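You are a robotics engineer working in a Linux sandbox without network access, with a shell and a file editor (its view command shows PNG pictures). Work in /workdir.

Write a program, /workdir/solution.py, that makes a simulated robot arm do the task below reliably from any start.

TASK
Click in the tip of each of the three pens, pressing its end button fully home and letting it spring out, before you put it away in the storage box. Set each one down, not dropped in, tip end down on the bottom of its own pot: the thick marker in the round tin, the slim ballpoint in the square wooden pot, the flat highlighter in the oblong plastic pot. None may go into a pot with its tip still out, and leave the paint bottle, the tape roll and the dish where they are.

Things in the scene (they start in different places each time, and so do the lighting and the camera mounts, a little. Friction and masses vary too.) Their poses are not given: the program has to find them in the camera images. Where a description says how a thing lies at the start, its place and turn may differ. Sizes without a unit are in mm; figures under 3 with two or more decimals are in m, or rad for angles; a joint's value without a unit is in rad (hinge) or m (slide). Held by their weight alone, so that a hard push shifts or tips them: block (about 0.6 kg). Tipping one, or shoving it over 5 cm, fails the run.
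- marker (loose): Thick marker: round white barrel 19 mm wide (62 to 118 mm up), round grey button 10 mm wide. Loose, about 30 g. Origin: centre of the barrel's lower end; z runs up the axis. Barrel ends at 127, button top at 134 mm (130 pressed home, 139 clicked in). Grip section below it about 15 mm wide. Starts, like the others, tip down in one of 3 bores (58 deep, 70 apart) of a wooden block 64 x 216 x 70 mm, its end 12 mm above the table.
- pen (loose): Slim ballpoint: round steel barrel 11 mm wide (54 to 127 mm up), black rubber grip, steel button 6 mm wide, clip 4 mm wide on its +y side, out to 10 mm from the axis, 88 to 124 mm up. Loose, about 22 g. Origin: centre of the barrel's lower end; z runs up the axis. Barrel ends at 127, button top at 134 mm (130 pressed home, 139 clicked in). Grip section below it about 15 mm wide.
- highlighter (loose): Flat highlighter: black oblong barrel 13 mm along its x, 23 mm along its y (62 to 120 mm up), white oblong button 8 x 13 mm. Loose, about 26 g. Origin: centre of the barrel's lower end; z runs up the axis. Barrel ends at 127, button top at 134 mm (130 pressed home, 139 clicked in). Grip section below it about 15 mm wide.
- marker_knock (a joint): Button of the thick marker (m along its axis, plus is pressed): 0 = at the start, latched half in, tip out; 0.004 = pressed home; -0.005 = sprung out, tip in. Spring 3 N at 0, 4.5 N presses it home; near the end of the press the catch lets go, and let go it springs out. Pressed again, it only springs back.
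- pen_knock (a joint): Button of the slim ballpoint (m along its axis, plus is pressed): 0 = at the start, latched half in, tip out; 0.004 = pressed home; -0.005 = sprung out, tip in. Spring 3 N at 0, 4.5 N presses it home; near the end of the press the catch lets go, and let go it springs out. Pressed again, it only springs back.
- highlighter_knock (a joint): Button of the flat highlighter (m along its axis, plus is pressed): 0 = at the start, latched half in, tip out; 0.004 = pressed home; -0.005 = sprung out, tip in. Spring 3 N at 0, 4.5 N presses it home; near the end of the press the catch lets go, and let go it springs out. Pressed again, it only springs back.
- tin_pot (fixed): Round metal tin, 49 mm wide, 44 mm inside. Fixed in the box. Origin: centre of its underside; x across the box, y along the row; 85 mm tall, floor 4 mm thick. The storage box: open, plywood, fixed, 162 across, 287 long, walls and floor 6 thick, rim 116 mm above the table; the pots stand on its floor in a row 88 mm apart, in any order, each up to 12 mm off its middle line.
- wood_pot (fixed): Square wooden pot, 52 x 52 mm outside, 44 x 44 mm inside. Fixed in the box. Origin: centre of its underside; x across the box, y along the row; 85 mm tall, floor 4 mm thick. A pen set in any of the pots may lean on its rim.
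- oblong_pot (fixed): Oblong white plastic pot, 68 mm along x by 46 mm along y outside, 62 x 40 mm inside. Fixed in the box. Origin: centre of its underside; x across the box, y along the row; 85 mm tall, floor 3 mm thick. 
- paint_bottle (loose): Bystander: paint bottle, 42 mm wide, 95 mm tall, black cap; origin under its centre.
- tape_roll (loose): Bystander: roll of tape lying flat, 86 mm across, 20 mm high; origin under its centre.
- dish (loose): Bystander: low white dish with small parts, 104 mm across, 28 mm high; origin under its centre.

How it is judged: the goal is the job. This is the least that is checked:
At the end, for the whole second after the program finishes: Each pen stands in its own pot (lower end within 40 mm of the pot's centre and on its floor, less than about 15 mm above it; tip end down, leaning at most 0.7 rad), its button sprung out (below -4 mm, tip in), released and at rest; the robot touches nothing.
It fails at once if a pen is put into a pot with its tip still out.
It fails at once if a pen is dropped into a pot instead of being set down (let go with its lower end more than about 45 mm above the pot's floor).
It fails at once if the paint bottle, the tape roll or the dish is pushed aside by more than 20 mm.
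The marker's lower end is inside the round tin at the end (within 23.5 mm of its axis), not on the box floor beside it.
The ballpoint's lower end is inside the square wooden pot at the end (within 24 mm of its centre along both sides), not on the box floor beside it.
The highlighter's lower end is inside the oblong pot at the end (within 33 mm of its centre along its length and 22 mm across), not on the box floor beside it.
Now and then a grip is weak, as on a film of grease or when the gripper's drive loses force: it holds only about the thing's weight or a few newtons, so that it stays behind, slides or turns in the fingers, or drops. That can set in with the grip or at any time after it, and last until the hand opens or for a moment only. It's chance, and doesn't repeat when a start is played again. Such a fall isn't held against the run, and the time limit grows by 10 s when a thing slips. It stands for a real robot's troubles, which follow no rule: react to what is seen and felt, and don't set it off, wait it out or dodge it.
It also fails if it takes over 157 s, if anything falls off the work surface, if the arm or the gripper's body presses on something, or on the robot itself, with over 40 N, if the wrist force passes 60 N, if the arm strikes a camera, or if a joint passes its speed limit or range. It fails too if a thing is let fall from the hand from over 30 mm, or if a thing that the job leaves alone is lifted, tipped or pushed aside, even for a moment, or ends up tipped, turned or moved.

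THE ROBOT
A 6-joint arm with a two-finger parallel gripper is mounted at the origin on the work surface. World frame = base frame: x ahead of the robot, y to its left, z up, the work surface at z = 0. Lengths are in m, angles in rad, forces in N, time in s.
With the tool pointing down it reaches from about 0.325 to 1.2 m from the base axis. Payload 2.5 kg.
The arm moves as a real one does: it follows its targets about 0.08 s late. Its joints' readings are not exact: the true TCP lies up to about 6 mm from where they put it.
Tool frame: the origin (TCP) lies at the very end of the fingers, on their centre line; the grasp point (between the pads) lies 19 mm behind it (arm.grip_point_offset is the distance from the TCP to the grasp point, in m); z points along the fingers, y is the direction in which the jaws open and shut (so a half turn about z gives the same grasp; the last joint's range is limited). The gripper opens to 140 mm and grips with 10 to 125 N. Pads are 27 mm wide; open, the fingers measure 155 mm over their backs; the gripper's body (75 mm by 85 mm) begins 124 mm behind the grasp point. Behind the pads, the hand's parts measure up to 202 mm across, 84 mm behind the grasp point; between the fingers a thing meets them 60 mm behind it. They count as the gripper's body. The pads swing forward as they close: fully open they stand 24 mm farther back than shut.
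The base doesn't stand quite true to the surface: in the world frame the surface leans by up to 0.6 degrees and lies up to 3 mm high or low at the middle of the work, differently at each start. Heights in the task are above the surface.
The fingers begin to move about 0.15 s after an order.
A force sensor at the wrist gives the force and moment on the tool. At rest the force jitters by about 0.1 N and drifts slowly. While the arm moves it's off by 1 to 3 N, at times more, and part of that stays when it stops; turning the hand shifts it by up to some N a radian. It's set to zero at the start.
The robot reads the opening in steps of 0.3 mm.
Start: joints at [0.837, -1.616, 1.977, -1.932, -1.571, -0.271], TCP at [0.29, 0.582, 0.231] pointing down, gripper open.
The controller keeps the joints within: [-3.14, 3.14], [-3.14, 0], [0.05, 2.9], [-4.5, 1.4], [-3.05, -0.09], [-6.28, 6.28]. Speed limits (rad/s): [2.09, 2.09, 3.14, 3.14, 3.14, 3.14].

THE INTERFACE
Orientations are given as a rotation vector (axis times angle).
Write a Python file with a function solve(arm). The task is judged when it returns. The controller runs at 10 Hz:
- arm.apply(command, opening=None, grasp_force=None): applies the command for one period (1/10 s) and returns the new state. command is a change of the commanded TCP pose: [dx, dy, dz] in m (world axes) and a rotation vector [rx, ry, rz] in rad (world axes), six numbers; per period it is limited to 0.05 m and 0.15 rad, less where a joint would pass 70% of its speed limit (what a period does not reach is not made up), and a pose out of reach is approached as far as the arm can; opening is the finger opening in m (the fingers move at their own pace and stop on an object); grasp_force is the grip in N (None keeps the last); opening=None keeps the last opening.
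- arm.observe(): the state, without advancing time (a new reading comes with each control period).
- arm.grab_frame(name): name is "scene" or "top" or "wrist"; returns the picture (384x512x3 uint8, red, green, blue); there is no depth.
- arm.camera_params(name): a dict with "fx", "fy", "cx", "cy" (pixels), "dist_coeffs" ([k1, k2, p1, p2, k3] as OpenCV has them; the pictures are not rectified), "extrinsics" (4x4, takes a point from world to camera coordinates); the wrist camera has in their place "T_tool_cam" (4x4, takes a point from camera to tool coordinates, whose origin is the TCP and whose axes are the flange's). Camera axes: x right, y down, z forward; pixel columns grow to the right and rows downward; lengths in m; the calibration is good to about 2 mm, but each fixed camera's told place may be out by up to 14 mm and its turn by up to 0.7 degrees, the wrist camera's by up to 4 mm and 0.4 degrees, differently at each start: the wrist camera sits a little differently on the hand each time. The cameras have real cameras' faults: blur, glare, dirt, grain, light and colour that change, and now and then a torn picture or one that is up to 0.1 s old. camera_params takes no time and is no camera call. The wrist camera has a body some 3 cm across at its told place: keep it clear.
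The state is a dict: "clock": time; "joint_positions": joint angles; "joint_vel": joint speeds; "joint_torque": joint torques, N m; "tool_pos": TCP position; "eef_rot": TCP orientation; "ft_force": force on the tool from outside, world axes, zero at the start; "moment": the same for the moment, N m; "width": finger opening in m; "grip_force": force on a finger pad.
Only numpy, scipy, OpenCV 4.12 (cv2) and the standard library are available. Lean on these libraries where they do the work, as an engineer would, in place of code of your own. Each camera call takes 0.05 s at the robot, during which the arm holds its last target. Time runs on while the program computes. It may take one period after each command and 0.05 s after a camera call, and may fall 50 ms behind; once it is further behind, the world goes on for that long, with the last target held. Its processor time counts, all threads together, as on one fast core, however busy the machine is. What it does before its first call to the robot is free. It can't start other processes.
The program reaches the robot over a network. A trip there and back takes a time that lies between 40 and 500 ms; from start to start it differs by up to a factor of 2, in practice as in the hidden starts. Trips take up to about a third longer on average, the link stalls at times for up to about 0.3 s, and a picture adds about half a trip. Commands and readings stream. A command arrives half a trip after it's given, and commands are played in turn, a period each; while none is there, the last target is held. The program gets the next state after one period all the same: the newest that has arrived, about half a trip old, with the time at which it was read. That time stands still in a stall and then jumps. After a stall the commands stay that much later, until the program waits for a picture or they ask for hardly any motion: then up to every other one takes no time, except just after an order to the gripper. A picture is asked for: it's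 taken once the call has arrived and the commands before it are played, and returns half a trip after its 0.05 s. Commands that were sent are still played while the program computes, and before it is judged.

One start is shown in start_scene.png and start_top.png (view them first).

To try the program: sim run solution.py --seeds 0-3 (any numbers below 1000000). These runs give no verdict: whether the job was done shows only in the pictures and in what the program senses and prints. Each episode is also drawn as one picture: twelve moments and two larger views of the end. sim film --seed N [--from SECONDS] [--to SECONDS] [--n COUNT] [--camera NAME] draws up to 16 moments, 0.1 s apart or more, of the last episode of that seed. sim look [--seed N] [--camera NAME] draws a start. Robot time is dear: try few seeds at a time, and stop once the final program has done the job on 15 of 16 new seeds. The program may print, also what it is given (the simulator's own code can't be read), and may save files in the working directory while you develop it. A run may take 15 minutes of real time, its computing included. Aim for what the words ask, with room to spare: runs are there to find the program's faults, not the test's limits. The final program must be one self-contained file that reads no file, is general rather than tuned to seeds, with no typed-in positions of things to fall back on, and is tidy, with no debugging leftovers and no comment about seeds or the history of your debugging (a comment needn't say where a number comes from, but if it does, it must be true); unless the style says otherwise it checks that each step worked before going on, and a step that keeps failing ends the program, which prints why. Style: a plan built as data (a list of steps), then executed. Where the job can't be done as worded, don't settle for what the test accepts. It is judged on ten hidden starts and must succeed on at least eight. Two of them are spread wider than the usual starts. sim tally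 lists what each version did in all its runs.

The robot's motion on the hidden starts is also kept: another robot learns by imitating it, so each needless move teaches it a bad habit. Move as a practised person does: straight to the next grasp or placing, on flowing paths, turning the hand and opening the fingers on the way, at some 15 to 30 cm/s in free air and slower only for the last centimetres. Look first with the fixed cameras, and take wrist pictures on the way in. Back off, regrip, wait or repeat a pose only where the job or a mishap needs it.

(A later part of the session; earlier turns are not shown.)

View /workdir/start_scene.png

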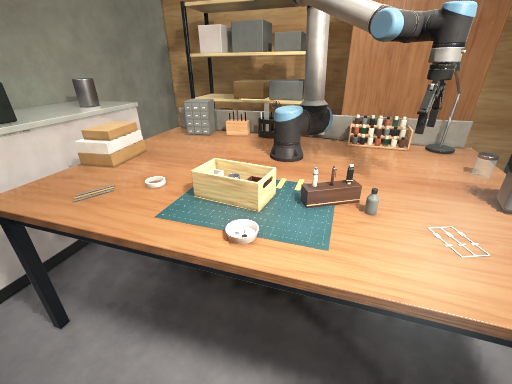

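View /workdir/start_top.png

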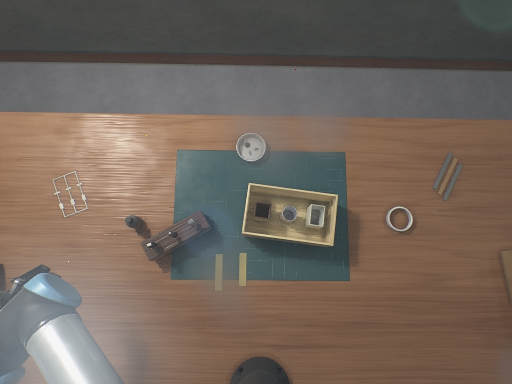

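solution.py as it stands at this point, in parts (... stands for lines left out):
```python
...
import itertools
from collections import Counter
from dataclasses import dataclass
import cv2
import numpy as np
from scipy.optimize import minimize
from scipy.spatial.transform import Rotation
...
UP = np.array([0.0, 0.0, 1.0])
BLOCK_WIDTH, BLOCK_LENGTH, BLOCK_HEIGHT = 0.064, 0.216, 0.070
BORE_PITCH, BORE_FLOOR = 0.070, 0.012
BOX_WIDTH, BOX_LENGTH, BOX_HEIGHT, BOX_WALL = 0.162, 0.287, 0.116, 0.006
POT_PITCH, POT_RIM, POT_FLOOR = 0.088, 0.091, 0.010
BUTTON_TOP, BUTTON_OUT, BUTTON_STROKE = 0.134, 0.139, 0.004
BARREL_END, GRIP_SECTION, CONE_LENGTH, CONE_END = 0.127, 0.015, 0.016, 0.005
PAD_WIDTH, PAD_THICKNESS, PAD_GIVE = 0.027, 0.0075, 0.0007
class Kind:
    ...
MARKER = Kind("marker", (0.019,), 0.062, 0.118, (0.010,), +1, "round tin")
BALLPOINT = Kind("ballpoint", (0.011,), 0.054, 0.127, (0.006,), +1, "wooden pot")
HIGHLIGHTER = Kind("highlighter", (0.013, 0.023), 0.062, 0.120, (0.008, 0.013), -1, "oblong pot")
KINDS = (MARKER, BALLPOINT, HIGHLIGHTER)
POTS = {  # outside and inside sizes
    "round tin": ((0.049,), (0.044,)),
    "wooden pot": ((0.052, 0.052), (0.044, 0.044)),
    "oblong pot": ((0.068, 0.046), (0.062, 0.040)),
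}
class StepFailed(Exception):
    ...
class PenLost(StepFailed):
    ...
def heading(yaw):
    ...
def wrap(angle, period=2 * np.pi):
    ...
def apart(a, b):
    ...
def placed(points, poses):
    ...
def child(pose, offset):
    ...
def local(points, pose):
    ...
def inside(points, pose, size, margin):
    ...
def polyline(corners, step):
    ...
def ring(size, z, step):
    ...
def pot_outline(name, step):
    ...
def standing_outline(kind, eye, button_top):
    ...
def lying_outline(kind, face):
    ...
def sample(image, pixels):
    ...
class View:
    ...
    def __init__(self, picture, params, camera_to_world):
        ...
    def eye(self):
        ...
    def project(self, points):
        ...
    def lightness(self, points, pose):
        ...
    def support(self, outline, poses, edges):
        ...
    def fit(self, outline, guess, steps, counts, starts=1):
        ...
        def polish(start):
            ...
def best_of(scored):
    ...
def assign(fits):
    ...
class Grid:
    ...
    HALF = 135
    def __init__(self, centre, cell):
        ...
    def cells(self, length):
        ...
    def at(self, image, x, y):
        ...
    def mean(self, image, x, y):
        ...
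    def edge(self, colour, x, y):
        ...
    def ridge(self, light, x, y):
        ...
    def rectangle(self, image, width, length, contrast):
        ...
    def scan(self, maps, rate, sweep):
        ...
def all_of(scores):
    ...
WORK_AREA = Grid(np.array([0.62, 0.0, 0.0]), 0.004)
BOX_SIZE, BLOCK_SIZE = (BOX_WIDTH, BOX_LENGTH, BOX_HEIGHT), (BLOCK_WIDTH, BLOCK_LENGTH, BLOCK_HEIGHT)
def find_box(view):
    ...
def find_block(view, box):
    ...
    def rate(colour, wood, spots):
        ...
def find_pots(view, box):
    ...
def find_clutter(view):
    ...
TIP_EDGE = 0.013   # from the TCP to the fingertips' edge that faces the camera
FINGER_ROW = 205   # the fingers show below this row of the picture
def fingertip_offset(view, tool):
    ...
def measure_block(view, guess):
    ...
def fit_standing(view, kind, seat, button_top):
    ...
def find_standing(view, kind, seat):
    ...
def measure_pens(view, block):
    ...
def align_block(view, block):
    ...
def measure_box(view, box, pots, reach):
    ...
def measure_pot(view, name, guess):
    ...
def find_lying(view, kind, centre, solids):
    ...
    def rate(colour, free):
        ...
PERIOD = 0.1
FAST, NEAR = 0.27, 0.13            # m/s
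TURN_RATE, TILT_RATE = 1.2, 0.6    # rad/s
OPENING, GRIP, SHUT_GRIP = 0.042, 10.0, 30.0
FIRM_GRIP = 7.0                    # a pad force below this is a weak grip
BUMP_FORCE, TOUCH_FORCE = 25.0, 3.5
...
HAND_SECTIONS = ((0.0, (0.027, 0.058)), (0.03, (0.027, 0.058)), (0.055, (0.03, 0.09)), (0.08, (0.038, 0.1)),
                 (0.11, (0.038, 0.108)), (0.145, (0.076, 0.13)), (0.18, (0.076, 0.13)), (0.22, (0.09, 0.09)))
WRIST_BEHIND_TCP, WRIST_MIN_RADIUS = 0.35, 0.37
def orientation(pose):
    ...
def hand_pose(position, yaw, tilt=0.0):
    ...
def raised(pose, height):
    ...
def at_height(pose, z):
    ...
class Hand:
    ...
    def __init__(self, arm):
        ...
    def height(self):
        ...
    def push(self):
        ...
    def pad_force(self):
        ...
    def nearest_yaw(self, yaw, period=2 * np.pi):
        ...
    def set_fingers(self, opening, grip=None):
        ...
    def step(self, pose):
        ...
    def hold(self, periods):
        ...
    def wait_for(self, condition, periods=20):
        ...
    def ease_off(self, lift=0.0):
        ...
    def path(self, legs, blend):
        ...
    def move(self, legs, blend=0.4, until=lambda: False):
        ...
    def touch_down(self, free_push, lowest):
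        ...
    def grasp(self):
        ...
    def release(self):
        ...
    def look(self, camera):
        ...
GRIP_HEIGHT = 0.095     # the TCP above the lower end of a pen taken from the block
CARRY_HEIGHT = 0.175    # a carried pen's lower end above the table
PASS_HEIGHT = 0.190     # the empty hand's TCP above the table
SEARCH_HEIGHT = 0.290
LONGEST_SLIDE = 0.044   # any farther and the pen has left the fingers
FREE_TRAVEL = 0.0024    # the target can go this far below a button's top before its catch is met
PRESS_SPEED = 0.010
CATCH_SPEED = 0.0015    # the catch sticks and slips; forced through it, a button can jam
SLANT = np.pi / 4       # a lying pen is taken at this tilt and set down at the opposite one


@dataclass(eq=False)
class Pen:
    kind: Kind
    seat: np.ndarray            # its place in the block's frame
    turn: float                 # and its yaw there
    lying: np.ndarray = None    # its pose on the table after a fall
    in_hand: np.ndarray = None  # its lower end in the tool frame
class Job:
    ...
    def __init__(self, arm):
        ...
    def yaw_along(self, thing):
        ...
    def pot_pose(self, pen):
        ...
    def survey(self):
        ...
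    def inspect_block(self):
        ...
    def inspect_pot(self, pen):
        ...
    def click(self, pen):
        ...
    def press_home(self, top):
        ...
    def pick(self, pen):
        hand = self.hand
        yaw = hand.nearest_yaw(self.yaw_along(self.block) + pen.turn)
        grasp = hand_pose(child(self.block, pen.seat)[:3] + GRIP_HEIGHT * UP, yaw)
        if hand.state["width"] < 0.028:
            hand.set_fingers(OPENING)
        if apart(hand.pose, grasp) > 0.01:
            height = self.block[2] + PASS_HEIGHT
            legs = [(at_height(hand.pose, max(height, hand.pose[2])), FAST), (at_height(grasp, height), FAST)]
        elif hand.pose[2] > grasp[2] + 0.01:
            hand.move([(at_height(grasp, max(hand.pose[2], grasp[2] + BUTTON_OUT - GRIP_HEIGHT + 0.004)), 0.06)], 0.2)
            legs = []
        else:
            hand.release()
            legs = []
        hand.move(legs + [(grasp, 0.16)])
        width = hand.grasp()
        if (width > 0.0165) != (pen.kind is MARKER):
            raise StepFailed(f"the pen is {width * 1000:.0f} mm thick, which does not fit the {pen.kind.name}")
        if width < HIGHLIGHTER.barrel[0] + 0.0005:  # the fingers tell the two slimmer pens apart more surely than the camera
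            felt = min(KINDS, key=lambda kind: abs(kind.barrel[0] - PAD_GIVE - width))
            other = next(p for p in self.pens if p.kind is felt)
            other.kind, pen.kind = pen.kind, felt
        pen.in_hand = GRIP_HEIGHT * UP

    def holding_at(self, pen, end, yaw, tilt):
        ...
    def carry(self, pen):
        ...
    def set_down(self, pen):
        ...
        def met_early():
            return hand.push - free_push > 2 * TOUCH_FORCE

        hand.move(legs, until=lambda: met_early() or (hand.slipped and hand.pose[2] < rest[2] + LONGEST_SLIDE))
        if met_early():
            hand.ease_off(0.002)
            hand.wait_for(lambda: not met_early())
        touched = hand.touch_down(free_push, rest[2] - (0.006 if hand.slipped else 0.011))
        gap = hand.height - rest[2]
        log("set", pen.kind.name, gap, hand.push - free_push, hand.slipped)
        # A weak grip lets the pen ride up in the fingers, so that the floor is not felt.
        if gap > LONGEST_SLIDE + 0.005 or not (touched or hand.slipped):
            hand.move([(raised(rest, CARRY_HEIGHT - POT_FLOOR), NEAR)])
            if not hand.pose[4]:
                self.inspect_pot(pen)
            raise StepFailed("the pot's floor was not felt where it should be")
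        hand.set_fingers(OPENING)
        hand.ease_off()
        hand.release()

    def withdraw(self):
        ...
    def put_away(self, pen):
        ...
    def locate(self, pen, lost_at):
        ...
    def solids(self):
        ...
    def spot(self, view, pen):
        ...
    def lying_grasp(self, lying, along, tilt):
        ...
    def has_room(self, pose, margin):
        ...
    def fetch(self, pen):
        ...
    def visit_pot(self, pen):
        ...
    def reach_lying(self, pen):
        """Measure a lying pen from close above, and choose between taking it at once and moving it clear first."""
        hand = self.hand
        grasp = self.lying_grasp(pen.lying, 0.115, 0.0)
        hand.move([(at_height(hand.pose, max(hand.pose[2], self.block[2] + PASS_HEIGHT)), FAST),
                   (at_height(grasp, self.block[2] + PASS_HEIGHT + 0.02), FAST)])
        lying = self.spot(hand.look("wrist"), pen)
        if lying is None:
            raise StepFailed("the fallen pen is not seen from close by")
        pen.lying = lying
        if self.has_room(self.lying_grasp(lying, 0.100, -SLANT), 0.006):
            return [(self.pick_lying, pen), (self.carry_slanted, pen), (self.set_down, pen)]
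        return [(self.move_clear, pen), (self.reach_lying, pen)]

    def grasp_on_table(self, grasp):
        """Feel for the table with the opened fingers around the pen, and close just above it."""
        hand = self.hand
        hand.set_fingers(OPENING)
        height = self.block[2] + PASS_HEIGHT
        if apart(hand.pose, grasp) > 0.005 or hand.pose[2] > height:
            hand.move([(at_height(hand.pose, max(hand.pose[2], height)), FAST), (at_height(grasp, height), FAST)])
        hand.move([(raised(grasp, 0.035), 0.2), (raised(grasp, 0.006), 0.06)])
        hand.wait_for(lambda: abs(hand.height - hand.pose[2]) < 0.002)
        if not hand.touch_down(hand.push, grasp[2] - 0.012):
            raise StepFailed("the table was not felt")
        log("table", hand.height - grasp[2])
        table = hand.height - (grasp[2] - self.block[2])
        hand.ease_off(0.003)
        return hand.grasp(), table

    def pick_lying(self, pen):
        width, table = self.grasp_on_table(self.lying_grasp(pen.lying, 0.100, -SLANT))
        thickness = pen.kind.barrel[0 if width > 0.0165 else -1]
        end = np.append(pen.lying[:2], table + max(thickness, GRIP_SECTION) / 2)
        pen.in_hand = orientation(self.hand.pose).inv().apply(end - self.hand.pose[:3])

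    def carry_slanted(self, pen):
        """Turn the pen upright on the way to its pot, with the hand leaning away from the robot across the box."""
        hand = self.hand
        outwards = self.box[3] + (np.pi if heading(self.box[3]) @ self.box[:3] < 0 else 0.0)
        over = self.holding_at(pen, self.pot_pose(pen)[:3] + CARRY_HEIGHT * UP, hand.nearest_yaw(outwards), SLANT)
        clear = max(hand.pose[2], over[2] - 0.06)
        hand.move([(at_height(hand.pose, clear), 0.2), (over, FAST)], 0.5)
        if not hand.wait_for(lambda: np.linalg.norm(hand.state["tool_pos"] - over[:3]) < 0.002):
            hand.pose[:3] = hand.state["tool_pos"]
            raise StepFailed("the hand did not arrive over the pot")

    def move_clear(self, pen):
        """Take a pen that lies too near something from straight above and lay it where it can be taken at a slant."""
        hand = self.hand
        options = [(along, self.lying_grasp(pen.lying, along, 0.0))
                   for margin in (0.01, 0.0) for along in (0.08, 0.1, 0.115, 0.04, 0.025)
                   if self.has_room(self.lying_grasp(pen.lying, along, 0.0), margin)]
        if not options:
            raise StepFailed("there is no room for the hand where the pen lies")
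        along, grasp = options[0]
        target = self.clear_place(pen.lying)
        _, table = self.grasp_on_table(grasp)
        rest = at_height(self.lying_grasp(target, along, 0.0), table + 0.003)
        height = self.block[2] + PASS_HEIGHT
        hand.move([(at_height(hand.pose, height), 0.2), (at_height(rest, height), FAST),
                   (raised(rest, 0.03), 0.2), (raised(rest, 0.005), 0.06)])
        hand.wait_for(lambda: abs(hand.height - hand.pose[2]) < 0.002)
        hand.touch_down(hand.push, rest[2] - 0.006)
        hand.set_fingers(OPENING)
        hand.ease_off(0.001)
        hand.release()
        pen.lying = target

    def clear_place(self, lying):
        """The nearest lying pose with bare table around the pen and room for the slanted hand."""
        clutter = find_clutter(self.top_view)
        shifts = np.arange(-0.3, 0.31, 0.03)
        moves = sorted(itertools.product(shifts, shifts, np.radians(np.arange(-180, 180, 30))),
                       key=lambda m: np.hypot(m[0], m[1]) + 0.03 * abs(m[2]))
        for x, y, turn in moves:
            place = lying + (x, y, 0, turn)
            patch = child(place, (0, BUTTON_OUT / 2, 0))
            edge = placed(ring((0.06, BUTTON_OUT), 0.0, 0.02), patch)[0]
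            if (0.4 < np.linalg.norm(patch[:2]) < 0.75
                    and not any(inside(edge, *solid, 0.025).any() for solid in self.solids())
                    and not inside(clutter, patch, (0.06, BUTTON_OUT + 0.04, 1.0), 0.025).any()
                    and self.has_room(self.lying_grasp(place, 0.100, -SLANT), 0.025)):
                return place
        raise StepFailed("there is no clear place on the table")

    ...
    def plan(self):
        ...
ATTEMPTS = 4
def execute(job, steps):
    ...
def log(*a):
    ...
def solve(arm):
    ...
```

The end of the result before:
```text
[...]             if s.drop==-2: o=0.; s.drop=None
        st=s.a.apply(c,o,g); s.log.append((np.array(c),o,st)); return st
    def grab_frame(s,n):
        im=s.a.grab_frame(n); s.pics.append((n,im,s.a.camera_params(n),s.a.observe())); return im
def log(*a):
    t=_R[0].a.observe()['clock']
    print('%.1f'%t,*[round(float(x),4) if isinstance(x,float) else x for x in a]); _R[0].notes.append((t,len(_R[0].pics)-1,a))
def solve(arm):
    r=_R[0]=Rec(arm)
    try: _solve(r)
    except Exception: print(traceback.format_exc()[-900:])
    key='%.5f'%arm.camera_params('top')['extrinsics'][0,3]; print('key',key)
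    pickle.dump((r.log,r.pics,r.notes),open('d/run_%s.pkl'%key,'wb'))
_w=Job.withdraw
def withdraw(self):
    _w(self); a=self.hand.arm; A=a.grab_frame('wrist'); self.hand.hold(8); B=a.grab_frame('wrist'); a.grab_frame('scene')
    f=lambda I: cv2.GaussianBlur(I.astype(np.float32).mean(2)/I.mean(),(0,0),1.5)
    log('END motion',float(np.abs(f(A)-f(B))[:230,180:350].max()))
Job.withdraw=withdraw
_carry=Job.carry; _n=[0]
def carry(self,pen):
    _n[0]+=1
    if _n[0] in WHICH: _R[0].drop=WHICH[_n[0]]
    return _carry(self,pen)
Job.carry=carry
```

```bash
cd /workdir && python3 - <<'E'
s=open('solution.py').read()
a=s.index("    def grasp_on_table(self, grasp):"); b=s.index("    def carry_slanted")
s=s[:a]+'''    def descend_to(self, pose):
        """Come over a pose near the table at passing height, go down to it and let the hand arrive."""
        hand = self.hand
        height = self.block[2] + PASS_HEIGHT
        legs = [(raised(pose, 0.03), 0.2), (pose, 0.06)]
        if apart(hand.pose, pose) > 0.005 or hand.pose[2] > height:
            legs[:0] = [(at_height(hand.pose, max(hand.pose[2], height)), FAST), (at_height(pose, height), FAST)]
        hand.move(legs)
        hand.wait_for(lambda: abs(hand.height - pose[2]) < 0.002)

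    def pick_lying(self, pen):
        """Feel for the table with the slanted fingers around the pen, and close just above it."""
        hand = self.hand
        grasp = self.lying_grasp(pen.lying, SLANTED_GRIP, -SLANT)
        hand.set_fingers(OPENING)
        self.descend_to(raised(grasp, 0.006))
        if not hand.touch_down(hand.push, grasp[2] - 0.012):
            raise StepFailed("the table was not felt")
        log("table", hand.height - grasp[2])
        table = self.block[2] + hand.height - grasp[2]
        hand.ease_off(0.003)
        thickness = pen.kind.barrel[0 if hand.grasp() > THICK else -1]
        end = np.append(pen.lying[:2], table + max(thickness, GRIP_SECTION) / 2)
        pen.in_hand = orientation(hand.pose).inv().apply(end - hand.pose[:3])

'''+s[b:]
a=s.index("        _, table = self.grasp_on_table(grasp)"); b=s.index("        pen.lying = target\n")
s=s[:a]+'''        hand.set_fingers(OPENING)
        self.descend_to(raised(grasp, 0.004))  # upright fingers are too stiff to feel for the table with
        hand.grasp()
        self.descend_to(raised(self.lying_grasp(target, along, 0.0), 0.007))
        hand.release()
'''+s[b:]
s=s.replace("self.lying_grasp(lying, 0.100, -SLANT)","self.lying_grasp(lying, SLANTED_GRIP, -SLANT)").replace("self.lying_grasp(place, 0.100, -SLANT)","self.lying_grasp(place, SLANTED_GRIP, -SLANT)")
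s=s.replace("(width > 0.0165) !=","(width > THICK) !=")
s=s.replace("set down at the opposite one\n","set down at the opposite one\nSLANTED_GRIP = 0.100    # and this far from its lower end\nTHICK = 0.0165          # a grip wider than this is on the marker, or across the highlighter's broad side\n")
open('solution.py','w').write(s)
E
grep -n "0.0165" solution.py; (cat solution.py rec.py inj.py; echo "WHICH={1:10}") > dev.py; sim run dev.py --seeds 32,38,39,41 2>&1 | cut -c1-170
```

```text
612:THICK = 0.0165          # a grip wider than this is on the marker, or across the highlighter's broad side
seed 32: ran (65.02 s, 1.16 s of it while the program computed)
  peaks (forces smoothed over 0.04 s; joint_speed as a share of its limit): {'wrist_N': 26.78, 'joint_speed': 0.57}
  printed:
    0.4 survey [ 0.5737  0.3389  0.     -0.0524] [ 0.661  -0.1606  0.      0.1047] {'round tin': array([-0.0084,  0.088 ,  0.    ]), 'wooden pot': array([0.01, 0.  , 0.  
    3.0 tip [-0.0008  0.0002  0.    ] 0.3684
    3.1 block [ 0.578   0.3135  0.0052 -0.0968] [ 0.0044 -0.0254  0.0052 -0.0445] 0.2254
    3.1 pens 0.0562
    8.6 align -0.0006 0.2601
    8.6 click ballpoint -0.0006 0.0068 1.2165
    12.6 click highlighter -0.0001 0.0054 1.3003
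    16.8 click marker -0.0003 0.0067 1.198
    18.2 grasp 0.018 12.1205
    19.1 FORCED DROP
    carry marker: the pen slipped out of the fingers
    21.3 lying marker [0.5938 0.1614 0.0117 2.5726] 0.24
    23.2 box [ 0.6584 -0.1854  0.0065  0.0857] [-0.0069  0.0015  0.0023 -0.019 ] 0.2463
    23.2 pot round tin [0.0001 0.0001 0.    ] 0.3633
    26.3 lying marker [0.5945 0.1608 0.0117 2.5715] 0.2452
    31.5 table -0.0021
    31.9 grasp 0.0177 12.3771
    40.0 set marker -0.0046 5.1183 False
    43.9 grasp 0.0123 15.0226
    47.7 box [ 0.6608 -0.1859  0.0069  0.0844] [ 0.0024 -0.0005  0.0003 -0.0013] 0.2411
    47.7 pot oblong pot [ 0.004 -0.     0.   ] 0.3066
    50.0 set highlighter -0.0029 4.3309 False
    54.6 grasp 0.0101 13.5901
    58.3 box [ 0.6593 -0.1853  0.0063  0.0826] [-0.0014  0.0006 -0.0005 -0.0018] 0.2204
    58.4 pot wooden pot [0.0009 0.0003 0.    ] 0.2115
    60.5 set ballpoint -0.0018 4.9054 False
    63.7 END motion 0.855
    done
    key 0.05279
seed 38: ran (76.53 s, 1.64 s of it while the program computed)
  peaks (forces smoothed over 0.04 s; joint_speed as a share of its limit): {'wrist_N': 24.89, 'joint_speed': 0.53}
  printed:
    0.5 survey [ 0.6227 -0.295   0.     -0.2094] [0.492 0.108 0.    0.   ] {'round tin': array([-0.0019,  0.088 ,  0.    ]), 'wooden pot': array([ 0.006, -0.088,  0.   ])
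    4.9 tip [-0.0021 -0.0014  0.    ] 0.1462
    5.1 block [ 0.6155 -0.3078  0.0083 -0.3035] [-0.0072 -0.0128  0.0083 -0.0941] 0.2178
    5.1 pens 0.2212
    10.8 align 0.0013 0.1787
    10.8 click marker -0.002 0.0068 1.2044
    15.2 click highlighter -0.0005 0.0065 1.2047
    19.8 click ballpoint -0.0006 0.0054 1.3052
    21.3 grasp 0.0101 13.7977
    22.2 FORCED DROP
    carry ballpoint: the pen slipped out of the fingers
    24.5 lying ballpoint [ 0.5692 -0.1865  0.0128  0.3857] 0.1607
    26.3 box [ 0.4851  0.0962  0.0009 -0.0196] [ 0.0018 -0.     -0.0044 -0.0196] 0.2131
    26.3 pot wooden pot [-0.0021  0.0001  0.    ] 0.22
    29.8 lying ballpoint [ 0.5699 -0.1846  0.0128  0.434 ] 0.1805
    32.2 grasp 0.0098 13.0077
    38.8 lying ballpoint [ 0.541  -0.2158  0.0128  2.5148] 0.1869
    44.5 table -0.0023
    45.1 grasp 0.0134 10.586
    52.5 set ballpoint 0.0 5.8727 False
    56.0 grasp 0.0123 14.7136
    59.2 box [ 0.4839  0.0966  0.0014 -0.0181] [-0.0012  0.0004  0.0004  0.0015] 0.2216
    59.2 pot oblong pot [-0.0035  0.      0.    ] 0.3066
    61.6 set highlighter -0.002 6.6824 False
    65.7 grasp 0.018 12.746
    69.5 box [ 0.4819  0.0974  0.0015 -0.0248] [-0.002   0.0008  0.0002 -0.0067] 0.1959
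    69.5 pot round tin [-0.0009 -0.0001  0.    ] 0.2263
    71.9 set marker -0.0023 7.8838 False
    75.2 END motion 1.191
    done
    key -0.00433
seed 39: ran (64.09 s, 1.38 s of it while the program computed)
  peaks (forces smoothed over 0.04 s; joint_speed as a share of its limit): {'wrist_N': 24.1, 'joint_speed': 0.52}
  printed:
    0.5 survey [0.4806 0.2996 0.     0.3142] [ 0.5126 -0.1409  0.     -0.1571] {'round tin': array([-0.0048,  0.088 ,  0.    ]), 'wooden pot': array([-0.0068, -0.088 ,  0
    2.8 tip [ 0.0008 -0.002   0.    ] 0.2519
    2.9 block [0.4802 0.313  0.0066 0.2971] [-0.0004  0.0135  0.0066 -0.0171] 0.1982
    2.9 pens 0.2558
    8.4 align -0.0008 0.1814
    8.4 click marker -0.0008 0.0067 1.2115
    12.9 click ballpoint -0.0006 0.006 1.2529
    17.3 click highlighter -0.0003 0.0064 1.2134
    19.0 grasp 0.0123 13.4877
    19.9 FORCED DROP
    carry highlighter: the pen slipped out of the fingers
    22.4 lying highlighter [ 0.5458  0.1875  0.0123 -1.2398] 0.245
    24.6 box [ 0.5121 -0.1358  0.0016 -0.1655] [-0.0001 -0.0062 -0.0033 -0.0084] 0.2097
    24.6 pot oblong pot [-0.002   0.0001  0.    ] 0.2435
    27.3 lying highlighter [ 0.5451  0.1874  0.0123 -1.2277] 0.2647
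    32.1 table -0.0001
    32.6 grasp 0.0221 13.1205
    39.6 set highlighter 0.0012 7.5519 False
    43.4 grasp 0.0101 13.6352
    47.1 box [ 0.5129 -0.137   0.0023 -0.1689] [ 0.0008 -0.0012  0.0008 -0.0034] 0.1952
    47.1 pot wooden pot [0.0011 0.     0.    ] 0.1707
    49.5 set ballpoint -0.002 9.2919 False
    53.9 grasp 0.018 12.519
    57.2 box [ 0.5119 -0.1355  0.0019 -0.1711] [-0.0011  0.0015 -0.0005 -0.0022] 0.1959
    57.2 pot round tin [-0.0027  0.      0.    ] 0.1897
    59.4 set marker -0.0008 15.2973 False
    62.7 END motion 0.3078
    done
    key -0.00244
seed 41: ran (28.74 s, 1.27 s of it while the program computed)
  peaks (forces smoothed over 0.04 s; joint_speed as a share of its limit): {'wrist_N': 10.02, 'joint_speed': 0.48}
  printed:
    0.5 survey [ 0.4883 -0.073   0.      0.2094] [0.5501 0.2647 0.     0.0524] {'round tin': array([ 0.0109, -0.088 ,  0.    ]), 'wooden pot': array([-0.0035,  0.    ,  0
    4.1 tip [ 0.0002 -0.0014  0.    ] 0.1821
    4.2 block [ 0.5003 -0.0821  0.0087  0.2022] [ 0.012  -0.0091  0.0087 -0.0073] 0.2347
    4.2 pens 0.2288
    10.0 align -0.0008 0.2359
    10.0 click marker -0.003 0.0067 1.2123
    14.1 click ballpoint -0.0009 0.0065 1.2136
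    18.2 click highlighter -0.0007 0.0064 1.2161
    19.7 grasp 0.0123 14.7565
    20.6 FORCED DROP
    carry highlighter: the pen slipped out of the fingers
    22.8 lying highlighter [ 0.4967  0.0969  0.0115 -1.5509] 0.2506
    24.8 box [0.5619 0.2573 0.0034 0.0522] [-0.0001 -0.     -0.0007 -0.0002] 0.2939
    24.8 pot oblong pot [-0.0006 -0.      0.    ] 0.3333
    27.4 lying highlighter [ 0.4954  0.0984  0.0115 -1.541 ] 0.3236
    move_clear highlighter: there is no room for the hand where the pen lies
    move_clear highlighter: there is no room for the hand where the pen lies
    move_clear highlighter: there is no room for the hand where the pen lies
    move_clear highlighter: there is no room for the hand where the pen lies
    giving up: move_clear highlighter failed 4 times
    key 0.01794
seed 32 drawn, picture: /workdir/pics/film_67_32.png
seed 38 drawn, picture: /workdir/pics/film_67_38.png
seed 39 drawn, picture: /workdir/pics/film_67_39.png
seed 41 drawn, picture: /workdir/pics/film_67_41.png
4 run
```

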